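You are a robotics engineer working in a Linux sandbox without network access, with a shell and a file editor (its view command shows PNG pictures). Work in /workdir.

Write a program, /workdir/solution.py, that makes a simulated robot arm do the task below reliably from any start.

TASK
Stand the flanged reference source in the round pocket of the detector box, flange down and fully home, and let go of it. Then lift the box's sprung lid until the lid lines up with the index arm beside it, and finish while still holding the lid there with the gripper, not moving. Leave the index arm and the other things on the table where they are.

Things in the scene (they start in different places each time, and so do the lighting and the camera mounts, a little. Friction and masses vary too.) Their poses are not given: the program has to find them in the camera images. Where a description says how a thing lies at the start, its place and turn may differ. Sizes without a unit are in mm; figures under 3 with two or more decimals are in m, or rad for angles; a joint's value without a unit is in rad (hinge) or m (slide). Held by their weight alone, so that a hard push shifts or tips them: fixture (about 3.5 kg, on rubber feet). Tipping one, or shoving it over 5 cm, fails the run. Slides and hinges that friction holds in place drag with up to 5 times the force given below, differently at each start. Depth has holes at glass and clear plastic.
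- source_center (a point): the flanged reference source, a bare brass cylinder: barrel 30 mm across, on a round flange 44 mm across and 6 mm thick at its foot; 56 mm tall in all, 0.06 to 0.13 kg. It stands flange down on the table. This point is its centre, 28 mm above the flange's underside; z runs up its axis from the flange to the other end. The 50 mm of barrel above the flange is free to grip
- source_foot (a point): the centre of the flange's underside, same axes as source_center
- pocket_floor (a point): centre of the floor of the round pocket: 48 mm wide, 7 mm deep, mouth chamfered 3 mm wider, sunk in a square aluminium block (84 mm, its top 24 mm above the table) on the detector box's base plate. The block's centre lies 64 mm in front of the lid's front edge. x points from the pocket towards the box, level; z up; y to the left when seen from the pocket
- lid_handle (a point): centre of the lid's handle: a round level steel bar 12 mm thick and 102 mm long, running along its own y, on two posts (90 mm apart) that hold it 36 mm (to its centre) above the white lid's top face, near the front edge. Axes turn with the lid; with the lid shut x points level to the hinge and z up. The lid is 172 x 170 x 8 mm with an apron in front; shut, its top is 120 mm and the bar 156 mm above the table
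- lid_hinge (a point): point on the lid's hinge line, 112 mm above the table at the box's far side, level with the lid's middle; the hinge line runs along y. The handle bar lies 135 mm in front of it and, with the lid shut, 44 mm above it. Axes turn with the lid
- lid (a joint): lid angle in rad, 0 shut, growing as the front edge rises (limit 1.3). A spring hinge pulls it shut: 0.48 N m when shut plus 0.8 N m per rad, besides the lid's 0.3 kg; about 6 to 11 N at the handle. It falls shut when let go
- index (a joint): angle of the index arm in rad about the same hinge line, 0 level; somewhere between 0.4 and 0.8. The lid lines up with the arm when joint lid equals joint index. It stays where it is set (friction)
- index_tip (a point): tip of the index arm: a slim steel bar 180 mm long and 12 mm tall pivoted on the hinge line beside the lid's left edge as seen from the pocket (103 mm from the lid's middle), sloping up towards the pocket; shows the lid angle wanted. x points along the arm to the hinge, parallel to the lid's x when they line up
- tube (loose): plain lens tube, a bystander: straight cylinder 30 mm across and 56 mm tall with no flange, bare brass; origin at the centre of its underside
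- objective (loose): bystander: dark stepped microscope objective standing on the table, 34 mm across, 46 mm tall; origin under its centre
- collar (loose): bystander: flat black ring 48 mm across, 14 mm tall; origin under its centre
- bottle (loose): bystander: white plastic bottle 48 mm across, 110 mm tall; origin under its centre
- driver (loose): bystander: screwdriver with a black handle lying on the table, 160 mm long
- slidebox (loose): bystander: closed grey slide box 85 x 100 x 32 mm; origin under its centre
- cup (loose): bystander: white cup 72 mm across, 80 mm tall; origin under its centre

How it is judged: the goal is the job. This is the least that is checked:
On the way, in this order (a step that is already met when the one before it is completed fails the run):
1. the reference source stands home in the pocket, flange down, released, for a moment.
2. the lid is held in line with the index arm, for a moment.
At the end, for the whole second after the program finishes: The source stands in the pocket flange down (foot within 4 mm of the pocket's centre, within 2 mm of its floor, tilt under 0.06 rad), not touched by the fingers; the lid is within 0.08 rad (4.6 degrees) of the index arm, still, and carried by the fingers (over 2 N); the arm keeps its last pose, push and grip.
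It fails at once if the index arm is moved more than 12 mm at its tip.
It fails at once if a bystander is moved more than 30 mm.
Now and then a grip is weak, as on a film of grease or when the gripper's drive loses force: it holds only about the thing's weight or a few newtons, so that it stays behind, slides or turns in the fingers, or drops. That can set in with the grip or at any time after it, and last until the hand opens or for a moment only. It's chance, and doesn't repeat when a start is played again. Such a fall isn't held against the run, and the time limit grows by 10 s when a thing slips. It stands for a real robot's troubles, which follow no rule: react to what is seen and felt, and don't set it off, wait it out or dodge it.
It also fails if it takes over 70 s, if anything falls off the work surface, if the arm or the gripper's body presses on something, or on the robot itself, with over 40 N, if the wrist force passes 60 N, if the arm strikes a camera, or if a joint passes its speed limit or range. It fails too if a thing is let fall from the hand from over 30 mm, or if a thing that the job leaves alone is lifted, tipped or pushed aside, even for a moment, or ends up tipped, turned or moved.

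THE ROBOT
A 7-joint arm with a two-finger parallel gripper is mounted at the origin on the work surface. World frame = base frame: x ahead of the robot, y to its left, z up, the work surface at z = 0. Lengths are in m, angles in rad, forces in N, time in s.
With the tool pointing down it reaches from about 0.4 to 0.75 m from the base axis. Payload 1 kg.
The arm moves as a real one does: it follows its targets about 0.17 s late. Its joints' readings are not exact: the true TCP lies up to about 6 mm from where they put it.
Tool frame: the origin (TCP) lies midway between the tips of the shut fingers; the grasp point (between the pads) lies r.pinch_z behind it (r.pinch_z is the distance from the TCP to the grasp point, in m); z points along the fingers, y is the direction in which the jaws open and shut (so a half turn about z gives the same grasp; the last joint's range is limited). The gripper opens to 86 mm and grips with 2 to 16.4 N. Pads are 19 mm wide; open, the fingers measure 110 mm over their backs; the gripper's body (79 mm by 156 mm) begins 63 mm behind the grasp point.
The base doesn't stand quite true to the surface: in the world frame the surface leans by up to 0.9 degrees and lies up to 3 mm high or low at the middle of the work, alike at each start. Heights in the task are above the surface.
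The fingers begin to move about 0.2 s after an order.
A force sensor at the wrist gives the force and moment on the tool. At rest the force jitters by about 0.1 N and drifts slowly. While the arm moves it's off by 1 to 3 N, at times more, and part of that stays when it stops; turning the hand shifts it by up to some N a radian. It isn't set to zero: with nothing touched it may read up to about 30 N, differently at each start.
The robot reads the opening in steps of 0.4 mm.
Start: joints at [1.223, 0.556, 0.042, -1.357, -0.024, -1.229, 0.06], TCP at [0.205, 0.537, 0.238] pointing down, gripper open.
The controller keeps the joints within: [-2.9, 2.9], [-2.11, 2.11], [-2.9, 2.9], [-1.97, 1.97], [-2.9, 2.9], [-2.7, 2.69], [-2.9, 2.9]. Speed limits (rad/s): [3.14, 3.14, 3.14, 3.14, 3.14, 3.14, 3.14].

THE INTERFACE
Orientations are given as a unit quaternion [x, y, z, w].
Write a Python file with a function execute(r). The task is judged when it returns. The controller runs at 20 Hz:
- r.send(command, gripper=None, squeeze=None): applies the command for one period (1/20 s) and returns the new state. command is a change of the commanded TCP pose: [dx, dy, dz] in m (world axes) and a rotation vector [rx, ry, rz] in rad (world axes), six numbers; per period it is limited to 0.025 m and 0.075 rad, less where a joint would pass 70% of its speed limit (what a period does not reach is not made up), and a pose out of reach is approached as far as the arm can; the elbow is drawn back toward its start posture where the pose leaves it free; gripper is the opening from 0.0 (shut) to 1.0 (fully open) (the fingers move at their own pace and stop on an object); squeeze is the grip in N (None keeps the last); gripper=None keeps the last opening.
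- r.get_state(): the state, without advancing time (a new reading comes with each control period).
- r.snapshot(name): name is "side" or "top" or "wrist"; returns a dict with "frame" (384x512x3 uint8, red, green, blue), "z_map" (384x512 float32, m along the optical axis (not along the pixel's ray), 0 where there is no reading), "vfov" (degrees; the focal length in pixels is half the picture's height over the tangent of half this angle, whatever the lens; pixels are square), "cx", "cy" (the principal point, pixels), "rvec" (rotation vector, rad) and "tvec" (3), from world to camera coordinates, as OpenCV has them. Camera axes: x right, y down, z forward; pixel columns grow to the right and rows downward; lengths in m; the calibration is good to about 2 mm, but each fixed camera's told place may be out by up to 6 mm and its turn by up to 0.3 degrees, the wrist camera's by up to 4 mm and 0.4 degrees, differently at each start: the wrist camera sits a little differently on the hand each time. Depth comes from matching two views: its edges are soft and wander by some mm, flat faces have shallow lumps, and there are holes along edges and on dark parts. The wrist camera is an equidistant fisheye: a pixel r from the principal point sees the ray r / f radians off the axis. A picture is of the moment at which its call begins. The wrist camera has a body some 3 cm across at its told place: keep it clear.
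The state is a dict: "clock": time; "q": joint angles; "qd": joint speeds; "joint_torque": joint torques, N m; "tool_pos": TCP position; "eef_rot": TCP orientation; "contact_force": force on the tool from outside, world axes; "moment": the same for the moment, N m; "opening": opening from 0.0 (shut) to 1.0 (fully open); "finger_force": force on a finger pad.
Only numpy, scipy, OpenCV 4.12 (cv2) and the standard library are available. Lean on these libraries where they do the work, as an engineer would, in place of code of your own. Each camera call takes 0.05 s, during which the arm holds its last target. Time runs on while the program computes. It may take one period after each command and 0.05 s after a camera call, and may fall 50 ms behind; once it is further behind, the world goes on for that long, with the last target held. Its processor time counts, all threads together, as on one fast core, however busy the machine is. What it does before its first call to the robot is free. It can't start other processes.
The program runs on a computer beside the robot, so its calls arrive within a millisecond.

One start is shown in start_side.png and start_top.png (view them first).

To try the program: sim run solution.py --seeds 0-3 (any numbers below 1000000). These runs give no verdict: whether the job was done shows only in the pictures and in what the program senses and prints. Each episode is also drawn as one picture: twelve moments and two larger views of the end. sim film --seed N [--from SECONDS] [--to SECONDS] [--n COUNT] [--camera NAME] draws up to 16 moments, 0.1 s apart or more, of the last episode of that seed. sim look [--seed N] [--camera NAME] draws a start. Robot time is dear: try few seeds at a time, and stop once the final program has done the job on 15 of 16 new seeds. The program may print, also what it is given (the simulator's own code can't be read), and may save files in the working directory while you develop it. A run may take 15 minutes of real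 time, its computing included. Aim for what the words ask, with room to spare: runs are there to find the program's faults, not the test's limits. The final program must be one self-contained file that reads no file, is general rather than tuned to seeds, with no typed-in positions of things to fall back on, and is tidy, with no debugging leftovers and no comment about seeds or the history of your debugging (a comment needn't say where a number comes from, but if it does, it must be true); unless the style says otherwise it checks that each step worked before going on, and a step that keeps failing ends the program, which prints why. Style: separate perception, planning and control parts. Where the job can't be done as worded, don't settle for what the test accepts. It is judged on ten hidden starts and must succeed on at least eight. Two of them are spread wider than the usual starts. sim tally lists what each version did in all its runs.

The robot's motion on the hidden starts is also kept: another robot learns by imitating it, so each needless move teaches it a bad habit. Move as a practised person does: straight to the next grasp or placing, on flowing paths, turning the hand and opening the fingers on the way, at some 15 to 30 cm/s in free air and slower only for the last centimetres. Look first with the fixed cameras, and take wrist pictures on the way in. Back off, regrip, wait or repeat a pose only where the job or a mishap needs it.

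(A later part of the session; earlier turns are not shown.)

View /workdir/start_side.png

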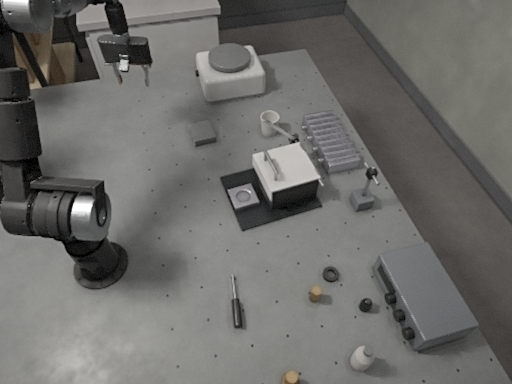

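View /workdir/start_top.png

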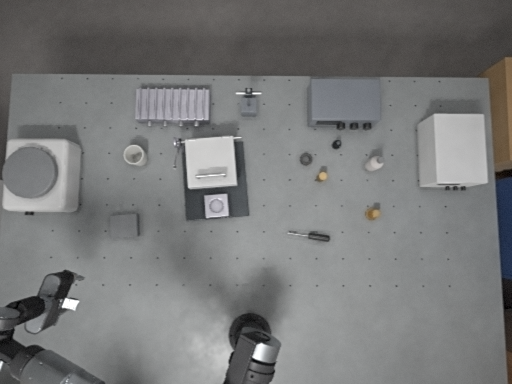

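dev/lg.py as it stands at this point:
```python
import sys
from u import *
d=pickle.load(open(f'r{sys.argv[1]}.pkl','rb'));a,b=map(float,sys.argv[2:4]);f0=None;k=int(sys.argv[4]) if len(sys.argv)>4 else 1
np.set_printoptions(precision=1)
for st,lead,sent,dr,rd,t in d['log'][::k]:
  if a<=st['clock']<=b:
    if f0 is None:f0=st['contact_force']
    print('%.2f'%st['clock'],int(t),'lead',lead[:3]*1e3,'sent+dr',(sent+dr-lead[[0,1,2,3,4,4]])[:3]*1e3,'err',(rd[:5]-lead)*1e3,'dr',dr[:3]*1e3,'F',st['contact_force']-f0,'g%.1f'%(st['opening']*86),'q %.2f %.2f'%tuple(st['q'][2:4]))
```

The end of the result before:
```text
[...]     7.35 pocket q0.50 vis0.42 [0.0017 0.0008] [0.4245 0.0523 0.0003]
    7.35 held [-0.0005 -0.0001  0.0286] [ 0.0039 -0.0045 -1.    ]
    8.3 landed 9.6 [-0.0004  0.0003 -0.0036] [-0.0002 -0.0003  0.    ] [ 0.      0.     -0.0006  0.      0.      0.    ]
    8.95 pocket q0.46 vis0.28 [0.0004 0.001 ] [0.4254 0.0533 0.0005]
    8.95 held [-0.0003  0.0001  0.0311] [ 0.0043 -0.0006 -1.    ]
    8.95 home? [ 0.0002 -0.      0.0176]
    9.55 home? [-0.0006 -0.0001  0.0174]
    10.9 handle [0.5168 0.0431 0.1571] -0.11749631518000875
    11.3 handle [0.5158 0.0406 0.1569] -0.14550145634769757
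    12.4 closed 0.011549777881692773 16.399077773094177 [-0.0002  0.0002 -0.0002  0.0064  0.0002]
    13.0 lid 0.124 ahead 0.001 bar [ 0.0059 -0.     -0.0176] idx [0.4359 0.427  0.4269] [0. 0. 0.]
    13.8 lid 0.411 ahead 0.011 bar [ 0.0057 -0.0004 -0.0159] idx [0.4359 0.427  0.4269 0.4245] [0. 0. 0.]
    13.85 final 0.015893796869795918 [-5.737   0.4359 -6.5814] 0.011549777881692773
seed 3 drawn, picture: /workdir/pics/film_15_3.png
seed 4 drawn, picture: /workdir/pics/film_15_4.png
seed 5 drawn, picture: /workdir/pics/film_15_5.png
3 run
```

```bash
cd /workdir/dev; cat > t3.py <<'E'
import pickle,sys
exec(open('src.py').read());np.set_printoptions(precision=4,suppress=True,linewidth=200,legacy='1.25')
def DBG(*a,img=None): pass
o=[]
for n,c,yaw in ((4,[.4675,.1918,-.0005],-.25),(5,[.4245,.0533,0],-.13)):
  P=pickle.load(open(f'r{n}.pkl','rb'))['pics'];lens=Lens(P[1][2],True);off=find_camera_offset(View(P[1][2],lens),tool_frame(P[1][1]))
  box=Frame(np.array(c),turn('z',yaw));sp=np.arange(-250,250)*.00025
  for j in (2,3,4,5,-6,-4):
    _,st,s=P[j];v=View(s,lens,tool_frame(st).axes@off)
    m=cv2.remap(v.colour,v.project(box.to_world(grid(sp,sp,.024))).reshape(500,500,2),None,2)[...,::-1].copy()
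    for p in np.r_[circle(.027,0)[:,:2],grid([-.042,.042],np.linspace(-.042,.042,9),0)[:,:2],grid(np.linspace(-.042,.042,9),[-.042,.042],0)[:,:2]]: cv2.circle(m,tuple(np.round(250+p/.00025).astype(int).tolist()),1,(0,0,255),-1)
    cv2.putText(m,'%d %.2f'%(n,st['clock']),(5,20),0,.6,(0,255,255),2);o.append(m)
cv2.imwrite('../m.png',np.vstack([np.hstack(o[i:i+4]) for i in range(0,12,4)]))
E
python3 t3.py; python3 lg.py 4 6.5 8.1; grep ' src ' out.txt | sed -n 8,22p
```

View /workdir/m.png

```text
6.50 1 lead [471.2 191.9  67.3] sent+dr [-0.   0.2  4.6] err [ 1.1 -4.1 11.5 -2.   1.6] dr [-1.6 -0.   0.2] F [0. 0. 0.] g30.0 q -0.35 -1.66
6.55 1 lead [471.2 191.8  65.8] sent+dr [-0.   0.2  4.7] err [ 0.7 -2.6 11.5 -1.8  4. ] dr [-1.6 -0.   0.2] F [ 0.5 -0.7  0.6] g30.0 q -0.34 -1.66
6.60 1 lead [471.2 191.8  64.3] sent+dr [-0.   0.1  4.9] err [ 0.3 -1.6 11.2 -0.8  5.2] dr [-1.6 -0.   0.2] F [-0.2 -1.   0.3] g30.0 q -0.34 -1.66
6.65 1 lead [471.2 191.8  62.8] sent+dr [-0.   0.1  5.1] err [ 0.7  0.3 10.9  1.3  4.3] dr [-1.6 -0.   0.2] F [-0.2 -1.2  0.2] g30.0 q -0.33 -1.66
6.70 1 lead [471.2 191.8  61.3] sent+dr [-0.   0.1  5.2] err [ 1.8  2.4 11.1  3.3  1.7] dr [-1.6 -0.   0.2] F [ 0.3 -0.7 -0.1] g30.0 q -0.33 -1.66
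6.75 1 lead [471.2 191.8  59.8] sent+dr [-0.   0.   5.2] err [ 2.9  3.2 11.5  4.  -0.6] dr [-1.6 -0.   0.2] F [-0.3 -0.4  0.5] g30.0 q -0.32 -1.66
6.80 1 lead [471.2 191.8  58.3] sent+dr [-0.   0.   5.2] err [ 3.9  2.9 11.8  3.4 -3.1] dr [-1.6 -0.   0.2] F [ 0.2 -0.2  0.3] g30.0 q -0.32 -1.66
6.85 1 lead [471.3 191.8  56.8] sent+dr [-0.5 -0.3  5.2] err [ 3.5  2.  11.6  2.2 -2.5] dr [-1.6 -0.   0.2] F [ 0.1 -0.7  0.3] g30.0 q -0.31 -1.66
6.90 1 lead [471.3 191.8  55.3] sent+dr [-0.9 -0.6  5.2] err [ 2.8  1.4 11.2  1.3 -1.6] dr [-1.6 -0.   0.2] F [ 0.5 -0.7  0.3] g30.0 q -0.31 -1.67
6.95 1 lead [471.3 191.8  53.8] sent+dr [-1.3 -0.7  5.2] err [ 2.2  1.  10.8  0.9 -1.1] dr [-1.6 -0.   0.2] F [ 0.4 -0.5  0.8] g30.0 q -0.30 -1.67
7.00 1 lead [471.3 191.8  52.3] sent+dr [-1.5 -0.8  5.2] err [ 1.7  0.6 10.7  0.4 -0.9] dr [-1.6 -0.   0.2] F [ 0.3 -1.   0.3] g30.0 q -0.30 -1.68
7.05 1 lead [471.3 191.8  50.8] sent+dr [-1.7 -0.9  5.2] err [ 1.3  0.1 10.6  0.1 -0.8] dr [-1.6 -0.   0.2] F [-0.  -0.7  0.6] g30.0 q -0.29 -1.68
7.10 1 lead [471.3 191.7  49.3] sent+dr [-1.9 -0.9  5.2] err [ 1.  -0.3 10.5 -0.4 -0.7] dr [-1.6 -0.   0.2] F [-0.2 -1.1  0.3] g30.0 q -0.29 -1.68
7.15 1 lead [471.3 191.7  47.8] sent+dr [-2.  -0.9  5.2] err [ 0.7 -0.5 10.5 -0.6 -0.5] dr [-1.6 -0.   0.2] F [ 0.2 -1.3  0.3] g30.0 q -0.28 -1.69
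7.20 1 lead [471.3 191.7  46.3] sent+dr [-2.1 -0.8  5.2] err [ 0.4 -0.6 10.4 -0.6 -0.4] dr [-1.6 -0.   0.2] F [ 0.  -1.   0.2] g30.0 q -0.28 -1.69
7.25 1 lead [471.4 191.7  44.8] sent+dr [-2.1 -0.8  5.2] err [ 0.2 -0.6 10.4 -0.7 -0.4] dr [-1.6 -0.   0.2] F [ 0.1 -0.8  0.3] g30.0 q -0.28 -1.69
7.30 1 lead [471.4 191.7  43.3] sent+dr [-2.2 -0.7  5.2] err [ 0.  -0.7 10.3 -0.7 -0.3] dr [-1.6 -0.   0.2] F [ 0.8 -0.9  0.6] g30.0 q -0.27 -1.69
7.35 1 lead [471.4 191.7  41.8] sent+dr [-2.2 -0.6  5.2] err [-0.1 -0.6 10.3 -0.7 -0.3] dr [-1.6 -0.   0.2] F [ 0.3 -0.8  0.5] g30.0 q -0.27 -1.70
7.40 1 lead [471.4 191.7  41.3] sent+dr [-2.1 -0.5  4.3] err [ 0.  -0.5 10.3 -0.5 -0.3] dr [-1.6 -0.   0.2] F [-1.5 -0.5  8. ] g30.0 q -0.26 -1.70
7.45 1 lead [471.4 191.7  41.3] sent+dr [-2.1 -0.5  2.9] err [ 1.1 -0.4 10.2 -0.3 -2.8] dr [-1.6 -0.   0.2] F [-2.3 -0.2 13.5] g30.0 q -0.26 -1.70
7.50 1 lead [471.4 191.7  51. ] sent+dr [-2.2 -0.5  0. ] err [ 1.8 -0.1  0.1 -0.7 -4.3] dr [-1.6 -0.   0.2] F [-2.8  0.2 16.2] g30.0 q -0.26 -1.70
7.55 1 lead [471.4 191.7  51. ] sent+dr [-2.5 -0.5  0. ] err [ 1.7 -0.  -0.2  0.1 -3.7] dr [-1.6 -0.   0.2] F [-2.9  0.3 16.3] g30.0 q -0.26 -1.70
7.60 1 lead [471.4 191.7  51. ] sent+dr [-2.7 -0.5  0. ] err [ 1.6  0.  -0.3  0.6 -3.3] dr [-1.6 -0.   0.2] F [-3.2  0.4 17.3] g30.0 q -0.25 -1.70
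7.65 1 lead [471.4 191.7  51. ] sent+dr [-2.9 -0.5  0. ] err [ 1.4  0.1 -0.5  0.8 -2.7] dr [-1.6 -0.   0.2] F [-3.3  0.7 17. ] g30.0 q -0.25 -1.70
7.70 1 lead [471.4 191.7  51. ] sent+dr [-3.  -0.5  0. ] err [ 1.3  0.1 -0.6  1.  -2.7] dr [-1.6 -0.   0.2] F [-2.6  0.4 15.5] g30.0 q -0.25 -1.70
7.75 1 lead [471.4 191.7  51. ] sent+dr [-3.2 -0.5  0. ] err [ 1.3  0.1 -0.6  1.1 -3. ] dr [-1.6 -0.   0.2] F [-1.9  0.5 13.8] g30.0 q -0.25 -1.70
7.80 1 lead [471.4 191.7  51. ] sent+dr [-3.3 -0.5  0. ] err [ 1.2  0.1 -0.6  1.1 -3.1] dr [-1.6 -0.   0.2] F [-1.3  0.6 13. ] g30.0 q -0.25 -1.70
7.85 1 lead [471.4 191.7  51. ] sent+dr [-3.5 -0.5  0. ] err [ 1.2  0.1 -0.6  1.3 -3.2] dr [-1.6 -0.   0.2] F [-0.7  0.5 12.2] g30.0 q -0.24 -1.70
7.90 1 lead [471.4 191.7  51. ] sent+dr [-3.6 -0.6  0. ] err [ 1.2  0.1 -0.5  1.3 -3.3] dr [-1.6 -0.   0.2] F [-0.3  0.8 11.7] g30.0 q -0.24 -1.70
7.95 1 lead [471.4 191.7  51. ] sent+dr [-3.8 -0.6  0. ] err [ 1.2  0.1 -0.5  1.3 -3.6] dr [-1.6 -0.   0.2] F [-0.3  0.9 11.3] g30.0 q -0.24 -1.70
8.00 1 lead [471.4 191.7  51. ] sent+dr [-3.9 -0.6  0. ] err [ 1.1  0.1 -0.6  1.2 -3.8] dr [-1.6 -0.   0.2] F [-0.2  0.8 11.2] g30.0 q -0.24 -1.71
8.05 1 lead [471.4 191.7  51. ] sent+dr [-4.  -0.6  0. ] err [ 1.1  0.1 -0.5  1.3 -4.1] dr [-1.6 -0.   0.2] F [ 0.2  0.7 11. ] g30.0 q -0.23 -1.71
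    3.05 src 345 0.00056 [ 0.422  -0.1023  0.0018] [0. 0. 1.] 0.00055 [-0.011   0.0103  0.9999] 0.28
    3.45 src 306 0.00054 [ 0.4213 -0.1028  0.002 ] [0. 0. 1.] 0.00051 [-0.0082  0.0233  0.9997] 0.34
    5.75 src 313 0.00044 [0.4484 0.0593 0.0492] [0. 0. 1.] 0.0004 [-0.0203  0.0058  0.9998] 0.11
    6.05 src 309 0.00041 [0.4591 0.1269 0.0511] [0. 0. 1.] 0.0004 [-0.0074  0.0081  0.9999] 0.11
    6.45 src 314 0.00048 [0.4703 0.1814 0.0526] [0. 0. 1.] 0.00041 [-0.0215  0.0102  0.9997] 0.12
    8.1 src 322 0.00039 [0.4746 0.191  0.022 ] [-0.0848  0.0297  0.996 ] 0.00039 [-0.0848  0.0297  0.996 ] 0.15
    8.65 src 309 0.00038 [0.464  0.1885 0.0339] [0. 0. 1.] 0.00037 [-0.0024  0.0192  0.9998] 0.13
    10.3 src 306 0.0006 [0.4699 0.1914 0.0223] [0. 0. 1.] 0.00042 [-0.033   0.0382  0.9987] 0.19
    10.85 src 315 0.00042 [0.4665 0.1895 0.0364] [0. 0. 1.] 0.00037 [-0.0009  0.0368  0.9993] 0.13
    12.5 src 301 0.0004 [0.4731 0.1908 0.0216] [-0.082   0.0344  0.996 ] 0.0004 [-0.082   0.0344  0.996 ] 0.18
    13.9 src 329 0.00056 [0.4689 0.191  0.0164] [0. 0. 1.] 0.00053 [-0.0101  0.0186  0.9998] 0.36
    3.7 src 346 0.00058 [ 0.5607 -0.2333  0.0044] [0. 0. 1.] 0.00055 [-0.0178  0.0126  0.9998] 0.33
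    4.1 src 346 0.00051 [ 0.5602 -0.2333  0.0044] [0. 0. 1.] 0.00051 [-0.0033  0.0084  1.    ] 0.33
    6.65 src 323 0.00044 [ 0.4289 -0.0808  0.0504] [0. 0. 1.] 0.00043 [-0.0029  0.0226  0.9997] 0.12
    6.95 src 330 0.00044 [ 0.4296 -0.0127  0.0511] [0. 0. 1.] 0.0004 [-0.0155  0.0242  0.9996] 0.11
```

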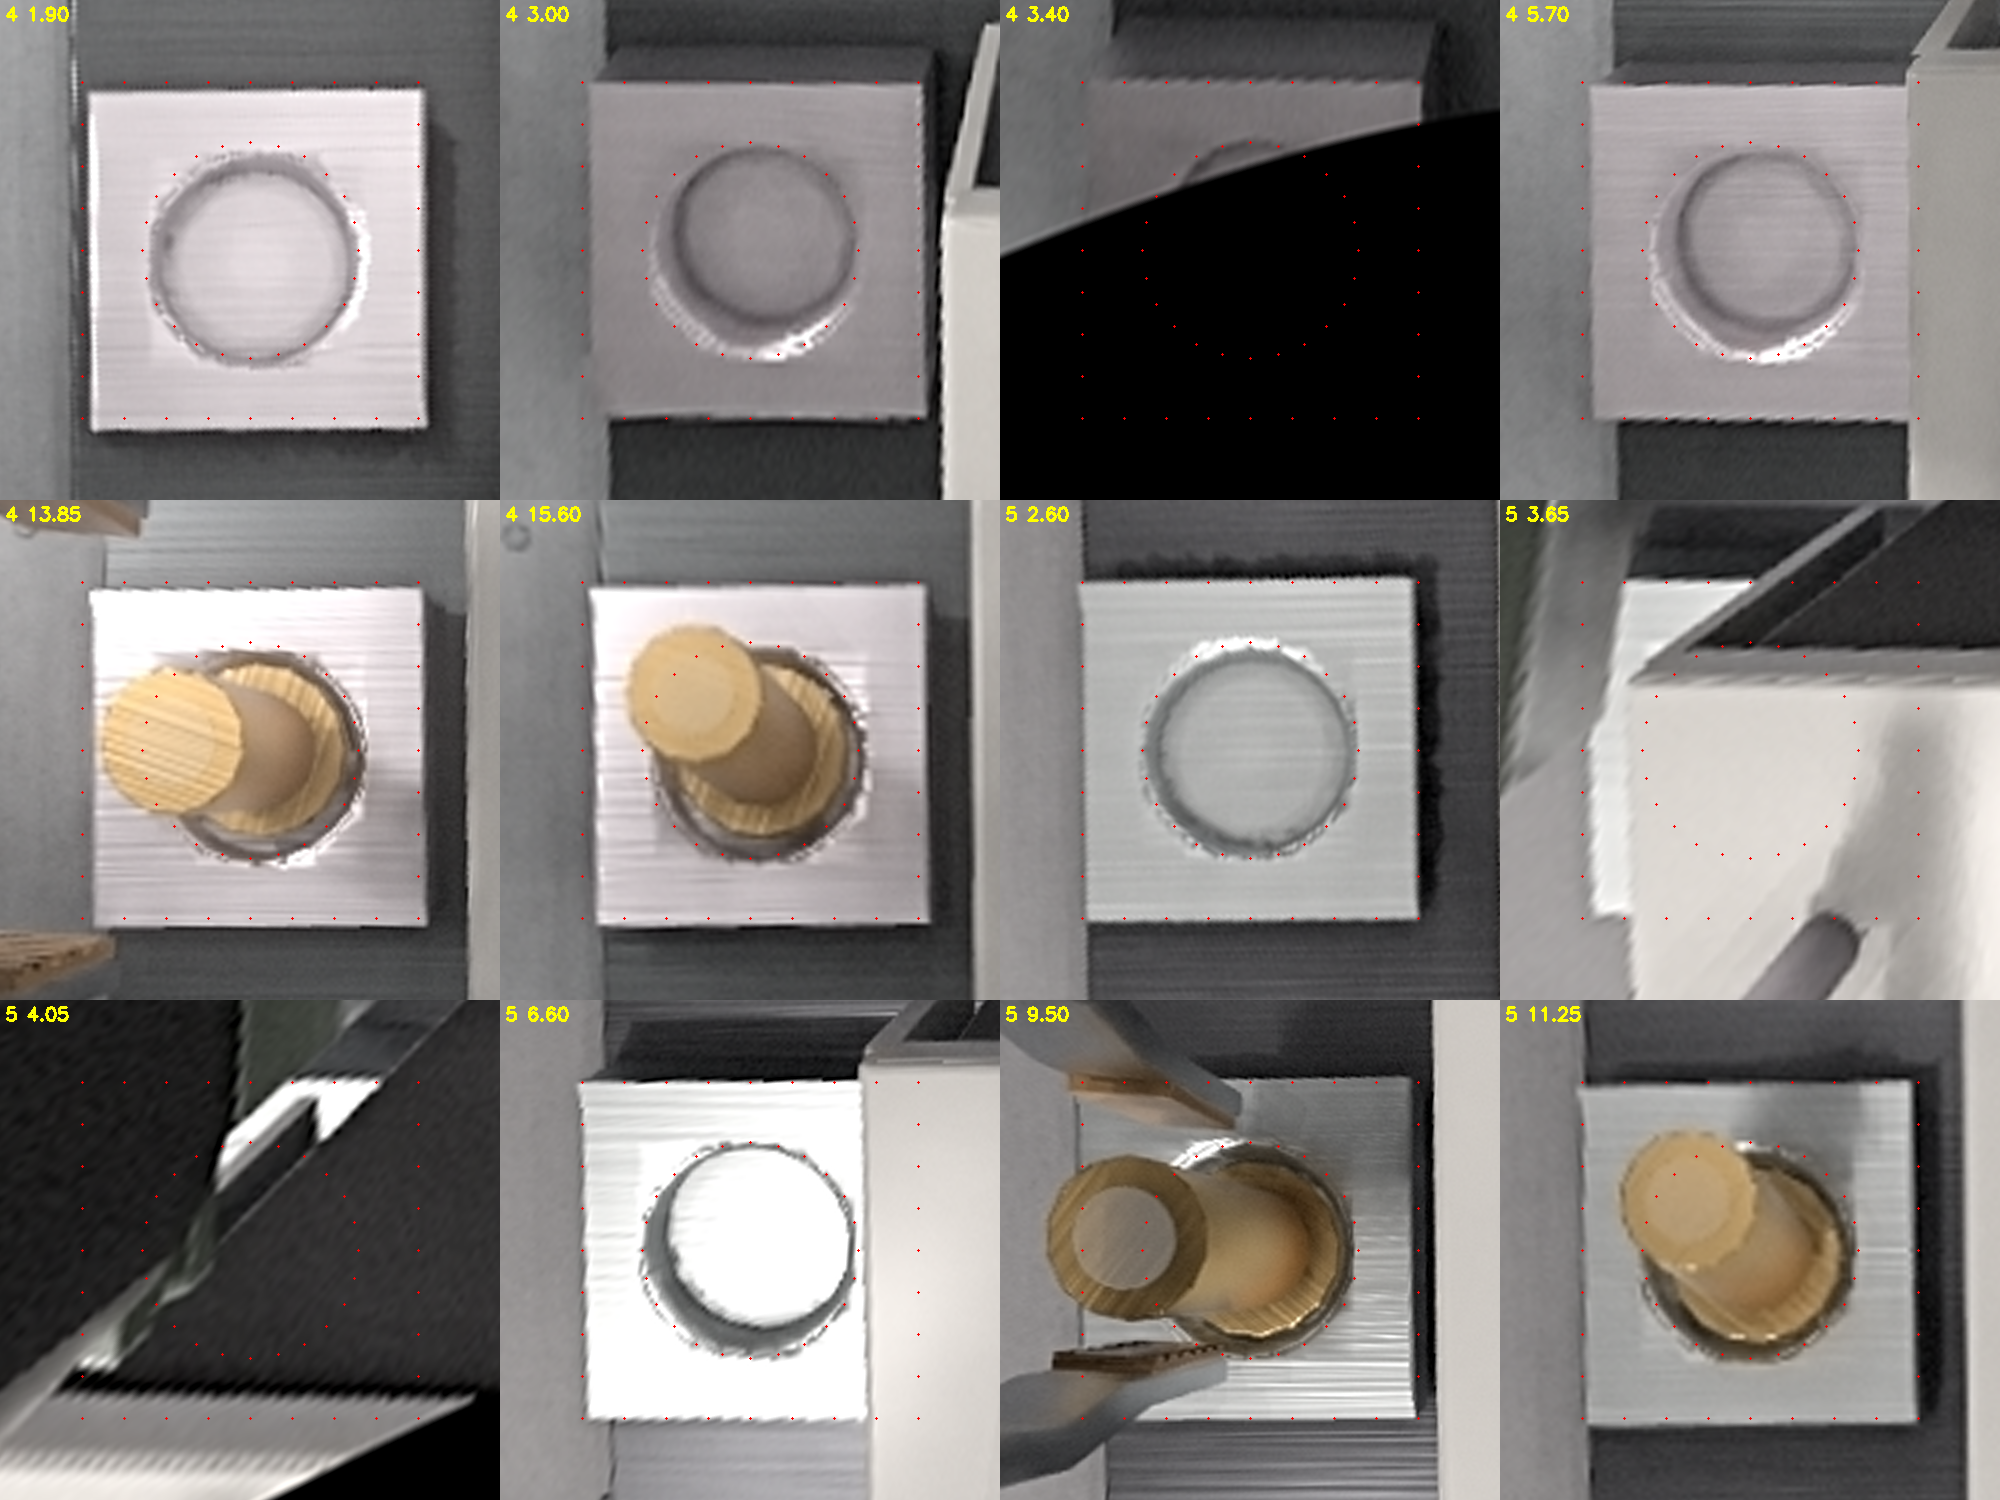

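```bash
cd /workdir/dev; sed -i 's/in ((4,.*/in ((4,[.4700,.1922,-.0005],-.255),):/; s/for j in (2,3,4,5,-6,-4)/for j in range(6,14)/; s/range(0,12,4)/range(0,8,4)/' t3.py; python3 t3.py;  python3 lg.py 4 9.2 10.3;  python3 lg.py 4 11.4 12.2
```

View /workdir/m.png

```text
9.20 1 lead [470.7 191.2  52.2] sent+dr [-1.8 -0.4  5.2] err [ 2.1  1.7 12.8  0.3 -2.6] dr [-1.6 -0.   0.2] F [0. 0. 0.] g30.0 q -0.16 -1.67
9.25 1 lead [470.8 191.2  50.7] sent+dr [-2.1 -0.6  5.2] err [ 2.2  1.4 13.4  0.1 -4.3] dr [-1.6 -0.   0.2] F [ 0.7 -0.4 -0.2] g30.0 q -0.15 -1.67
9.30 1 lead [470.8 191.2  49.2] sent+dr [-2.3 -0.8  5.2] err [ 2.1  1.1 13.5  0.  -5.2] dr [-1.6 -0.   0.2] F [ 0.8 -0.3 -0.1] g30.0 q -0.15 -1.67
9.35 1 lead [470.8 191.2  47.7] sent+dr [-2.6 -0.9  5.2] err [ 1.5  0.7 12.8 -0.2 -4.2] dr [-1.6 -0.   0.2] F [ 0.5 -0.2  0.2] g30.0 q -0.15 -1.67
9.40 1 lead [470.8 191.2  46.2] sent+dr [-2.8 -1.   5.2] err [ 0.6  0.2 12.1 -0.5 -2.6] dr [-1.6 -0.   0.2] F [ 0.1 -0.  -0.5] g30.0 q -0.15 -1.68
9.45 1 lead [470.8 191.2  44.7] sent+dr [-2.8 -1.   5.2] err [ 0.1 -0.1 11.6 -0.5 -1.9] dr [-1.6 -0.   0.2] F [ 0.6 -0.3 -0.1] g30.0 q -0.14 -1.68
9.50 1 lead [470.8 191.2  43.2] sent+dr [-2.8 -1.   5.2] err [-0.2 -0.3 11.2 -0.5 -1.5] dr [-1.6 -0.   0.2] F [ 0.5 -0.5 -0.3] g30.0 q -0.14 -1.68
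9.55 1 lead [470.8 191.2  41.7] sent+dr [-2.8 -0.9  5.2] err [-0.5 -0.5 11.  -0.6 -1.2] dr [-1.6 -0.   0.2] F [ 0.8 -0.3  0.2] g30.0 q -0.14 -1.68
9.60 1 lead [470.8 191.2  40.9] sent+dr [-2.8 -0.9  4.6] err [-0.7 -0.6 10.4 -0.8 -0.1] dr [-1.6 -0.   0.2] F [-0.9  0.4  7. ] g30.0 q -0.14 -1.69
9.65 1 lead [470.8 191.2  40.9] sent+dr [-2.7 -0.9  3.2] err [-0.1 -0.5 10.3 -0.6 -1.7] dr [-1.6 -0.   0.2] F [-0.7 -0.3  9.8] g30.0 q -0.14 -1.69
9.70 1 lead [470.8 191.2  50.7] sent+dr [-2.7 -0.9  0. ] err [-0.2 -0.3  0.1 -0.8 -0.9] dr [-1.6 -0.   0.2] F [-2.5  0.8 15.6] g30.0 q -0.13 -1.69
9.75 1 lead [470.8 191.2  50.7] sent+dr [-2.7 -0.8  0. ] err [-0.4 -0.1 -0.1 -0.3 -0.4] dr [-1.6 -0.   0.2] F [-2.7  0.5 15.2] g30.0 q -0.13 -1.69
9.80 1 lead [470.8 191.2  50.7] sent+dr [-2.6 -0.8  0. ] err [-0.3 -0.1 -0.1 -0.4 -0.3] dr [-1.6 -0.   0.2] F [-2.9  0.5 15.7] g30.0 q -0.13 -1.69
9.85 1 lead [470.8 191.2  50.7] sent+dr [-2.6 -0.8  0. ] err [-0.3 -0.1 -0.1 -0.3 -0.1] dr [-1.6 -0.   0.2] F [-3.   0.5 15.9] g30.0 q -0.13 -1.69
9.90 1 lead [470.8 191.2  50.7] sent+dr [-2.6 -0.8  0. ] err [-0.4  0.  -0.2  0.1  0.6] dr [-1.6 -0.   0.2] F [-3.3  0.6 15.9] g30.0 q -0.13 -1.69
9.95 1 lead [470.8 191.2  50.7] sent+dr [-2.5 -0.8  0. ] err [-0.5  0.1 -0.4  0.2  1.4] dr [-1.6 -0.   0.2] F [-3.1  0.5 15.9] g30.0 q -0.13 -1.69
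10.00 1 lead [470.8 191.2  50.7] sent+dr [-2.5 -0.8  0. ] err [-0.6  0.2 -0.5  0.4  1.9] dr [-1.6 -0.   0.2] F [-3.3  0.8 16.3] g30.0 q -0.12 -1.69
10.05 1 lead [470.8 191.2  50.7] sent+dr [-2.4 -0.8  0. ] err [-0.7  0.3 -0.5  0.3  2.2] dr [-1.6 -0.   0.2] F [-3.4  1.1 15.4] g30.0 q -0.12 -1.69
10.10 1 lead [470.8 191.2  50.7] sent+dr [-2.3 -0.9  0. ] err [-0.7  0.2 -0.5  0.4  2.1] dr [-1.6 -0.   0.2] F [-2.7  1.2 14.8] g30.0 q -0.12 -1.69
10.15 1 lead [470.8 191.2  50.7] sent+dr [-2.2 -0.9  0. ] err [-0.7  0.2 -0.5  0.4  2.3] dr [-1.6 -0.   0.2] F [-3.   1.2 14.9] g30.0 q -0.12 -1.69
10.20 1 lead [470.8 191.2  50.7] sent+dr [-2.2 -0.9  0. ] err [-0.6  0.2 -0.5  0.4  2.4] dr [-1.6 -0.   0.2] F [-2.8  1.4 14.8] g30.0 q -0.12 -1.69
10.25 1 lead [470.8 191.2  50.7] sent+dr [-2.1 -1.   0. ] err [-0.6  0.2 -0.5  0.5  2.6] dr [-1.6 -0.   0.2] F [-2.9  1.3 14.9] g30.0 q -0.12 -1.69
11.40 1 lead [470.8 191.3  51.3] sent+dr [-2.  -0.6  5.2] err [ 1.8  0.4 12.2 -0.4 -4.1] dr [-1.6 -0.   0.2] F [0. 0. 0.] g30.0 q -0.09 -1.68
11.45 1 lead [470.8 191.3  49.8] sent+dr [-2.2 -0.7  5.2] err [ 2.2  0.6 12.1 -0.3 -4.4] dr [-1.6 -0.   0.2] F [ 0.3  0.  -0.1] g30.0 q -0.09 -1.68
11.50 1 lead [470.8 191.3  48.3] sent+dr [-2.4 -0.7  5.2] err [ 2.7  0.9 12.  -0.1 -5.1] dr [-1.6 -0.   0.2] F [ 0.9 -0.4 -0.2] g30.0 q -0.08 -1.68
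11.55 1 lead [470.8 191.2  46.8] sent+dr [-2.8 -0.8  5.2] err [ 2.6  0.9 11.9 -0.1 -5.2] dr [-1.6 -0.   0.2] F [ 0.4 -0.1  0. ] g30.0 q -0.08 -1.69
11.60 1 lead [470.8 191.2  45.3] sent+dr [-3.1 -0.9  5.2] err [ 1.6  0.5 11.5 -0.2 -3.6] dr [-1.6 -0.   0.2] F [-0.  -0.4 -0.4] g30.0 q -0.08 -1.69
11.65 1 lead [470.9 191.2  43.8] sent+dr [-3.3 -1.   5.2] err [ 0.6  0.1 11.  -0.3 -2.2] dr [-1.6 -0.   0.2] F [ 0.5 -0.3 -0.3] g30.0 q -0.08 -1.69
11.70 1 lead [470.9 191.2  42.3] sent+dr [-3.3 -1.   5.2] err [ 0.  -0.1 10.8 -0.4 -1.6] dr [-1.6 -0.   0.2] F [ 0.3 -0.4 -0.4] g30.0 q -0.08 -1.69
11.75 1 lead [470.9 191.2  40.8] sent+dr [-3.3 -1.   5.2] err [-0.4 -0.3 10.7 -0.4 -1.4] dr [-1.6 -0.   0.2] F [ 0.5 -0.3 -0.1] g30.0 q -0.08 -1.70
11.80 1 lead [470.9 191.2  40.6] sent+dr [-3.3 -1.   4. ] err [-0.6 -0.3 10.3 -0.9 -0.7] dr [-1.6 -0.   0.2] F [-0.9 -0.1  7.9] g30.0 q -0.08 -1.70
11.85 1 lead [470.9 191.2  40.6] sent+dr [-3.3 -1.   2.7] err [-0.6 -0.2 10.  -1.1 -1.1] dr [-1.6 -0.   0.2] F [-2.3  0.2 12.9] g30.0 q -0.08 -1.70
11.90 1 lead [470.9 191.2  50.1] sent+dr [-3.2 -1.   0. ] err [-0.8  0.2 -0.1 -0.9 -0.5] dr [-1.6 -0.   0.2] F [-3.7  0.  14.7] g30.0 q -0.08 -1.70
11.95 1 lead [470.9 191.2  50.1] sent+dr [-3.1 -1.   0. ] err [-0.4  0.6 -0.6 -0.8 -1.4] dr [-1.6 -0.   0.2] F [-2.2  0.8 14. ] g30.0 q -0.07 -1.70
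12.00 1 lead [470.9 191.2  50.1] sent+dr [-3.1 -1.1  0. ] err [-0.2  0.6 -0.5 -0.3 -2. ] dr [-1.6 -0.   0.2] F [-1.8  0.5 11.8] g30.0 q -0.07 -1.70
12.05 1 lead [470.9 191.2  50.1] sent+dr [-3.  -1.1  0. ] err [-0.1  0.6 -0.5 -0.4 -1.8] dr [-1.6 -0.   0.2] F [-2.2  0.9 13. ] g30.0 q -0.07 -1.70
12.10 1 lead [470.9 191.2  50.1] sent+dr [-3.  -1.2  0. ] err [-0.2  0.7 -0.6  0.  -1.5] dr [-1.6 -0.   0.2] F [-1.9  0.9 12.3] g30.0 q -0.07 -1.70
12.15 1 lead [470.9 191.2  50.1] sent+dr [-3.  -1.3  0. ] err [-0.2  0.6 -0.6  0.  -1.1] dr [-1.6 -0.   0.2] F [-1.8  1.1 12.6] g30.0 q -0.07 -1.70
12.20 1 lead [470.9 191.2  50.1] sent+dr [-3.  -1.4  0. ] err [-0.2  0.6 -0.6  0.1 -0.8] dr [-1.6 -0.   0.2] F [-1.7  1.3 12.8] g30.0 q -0.07 -1.70
```

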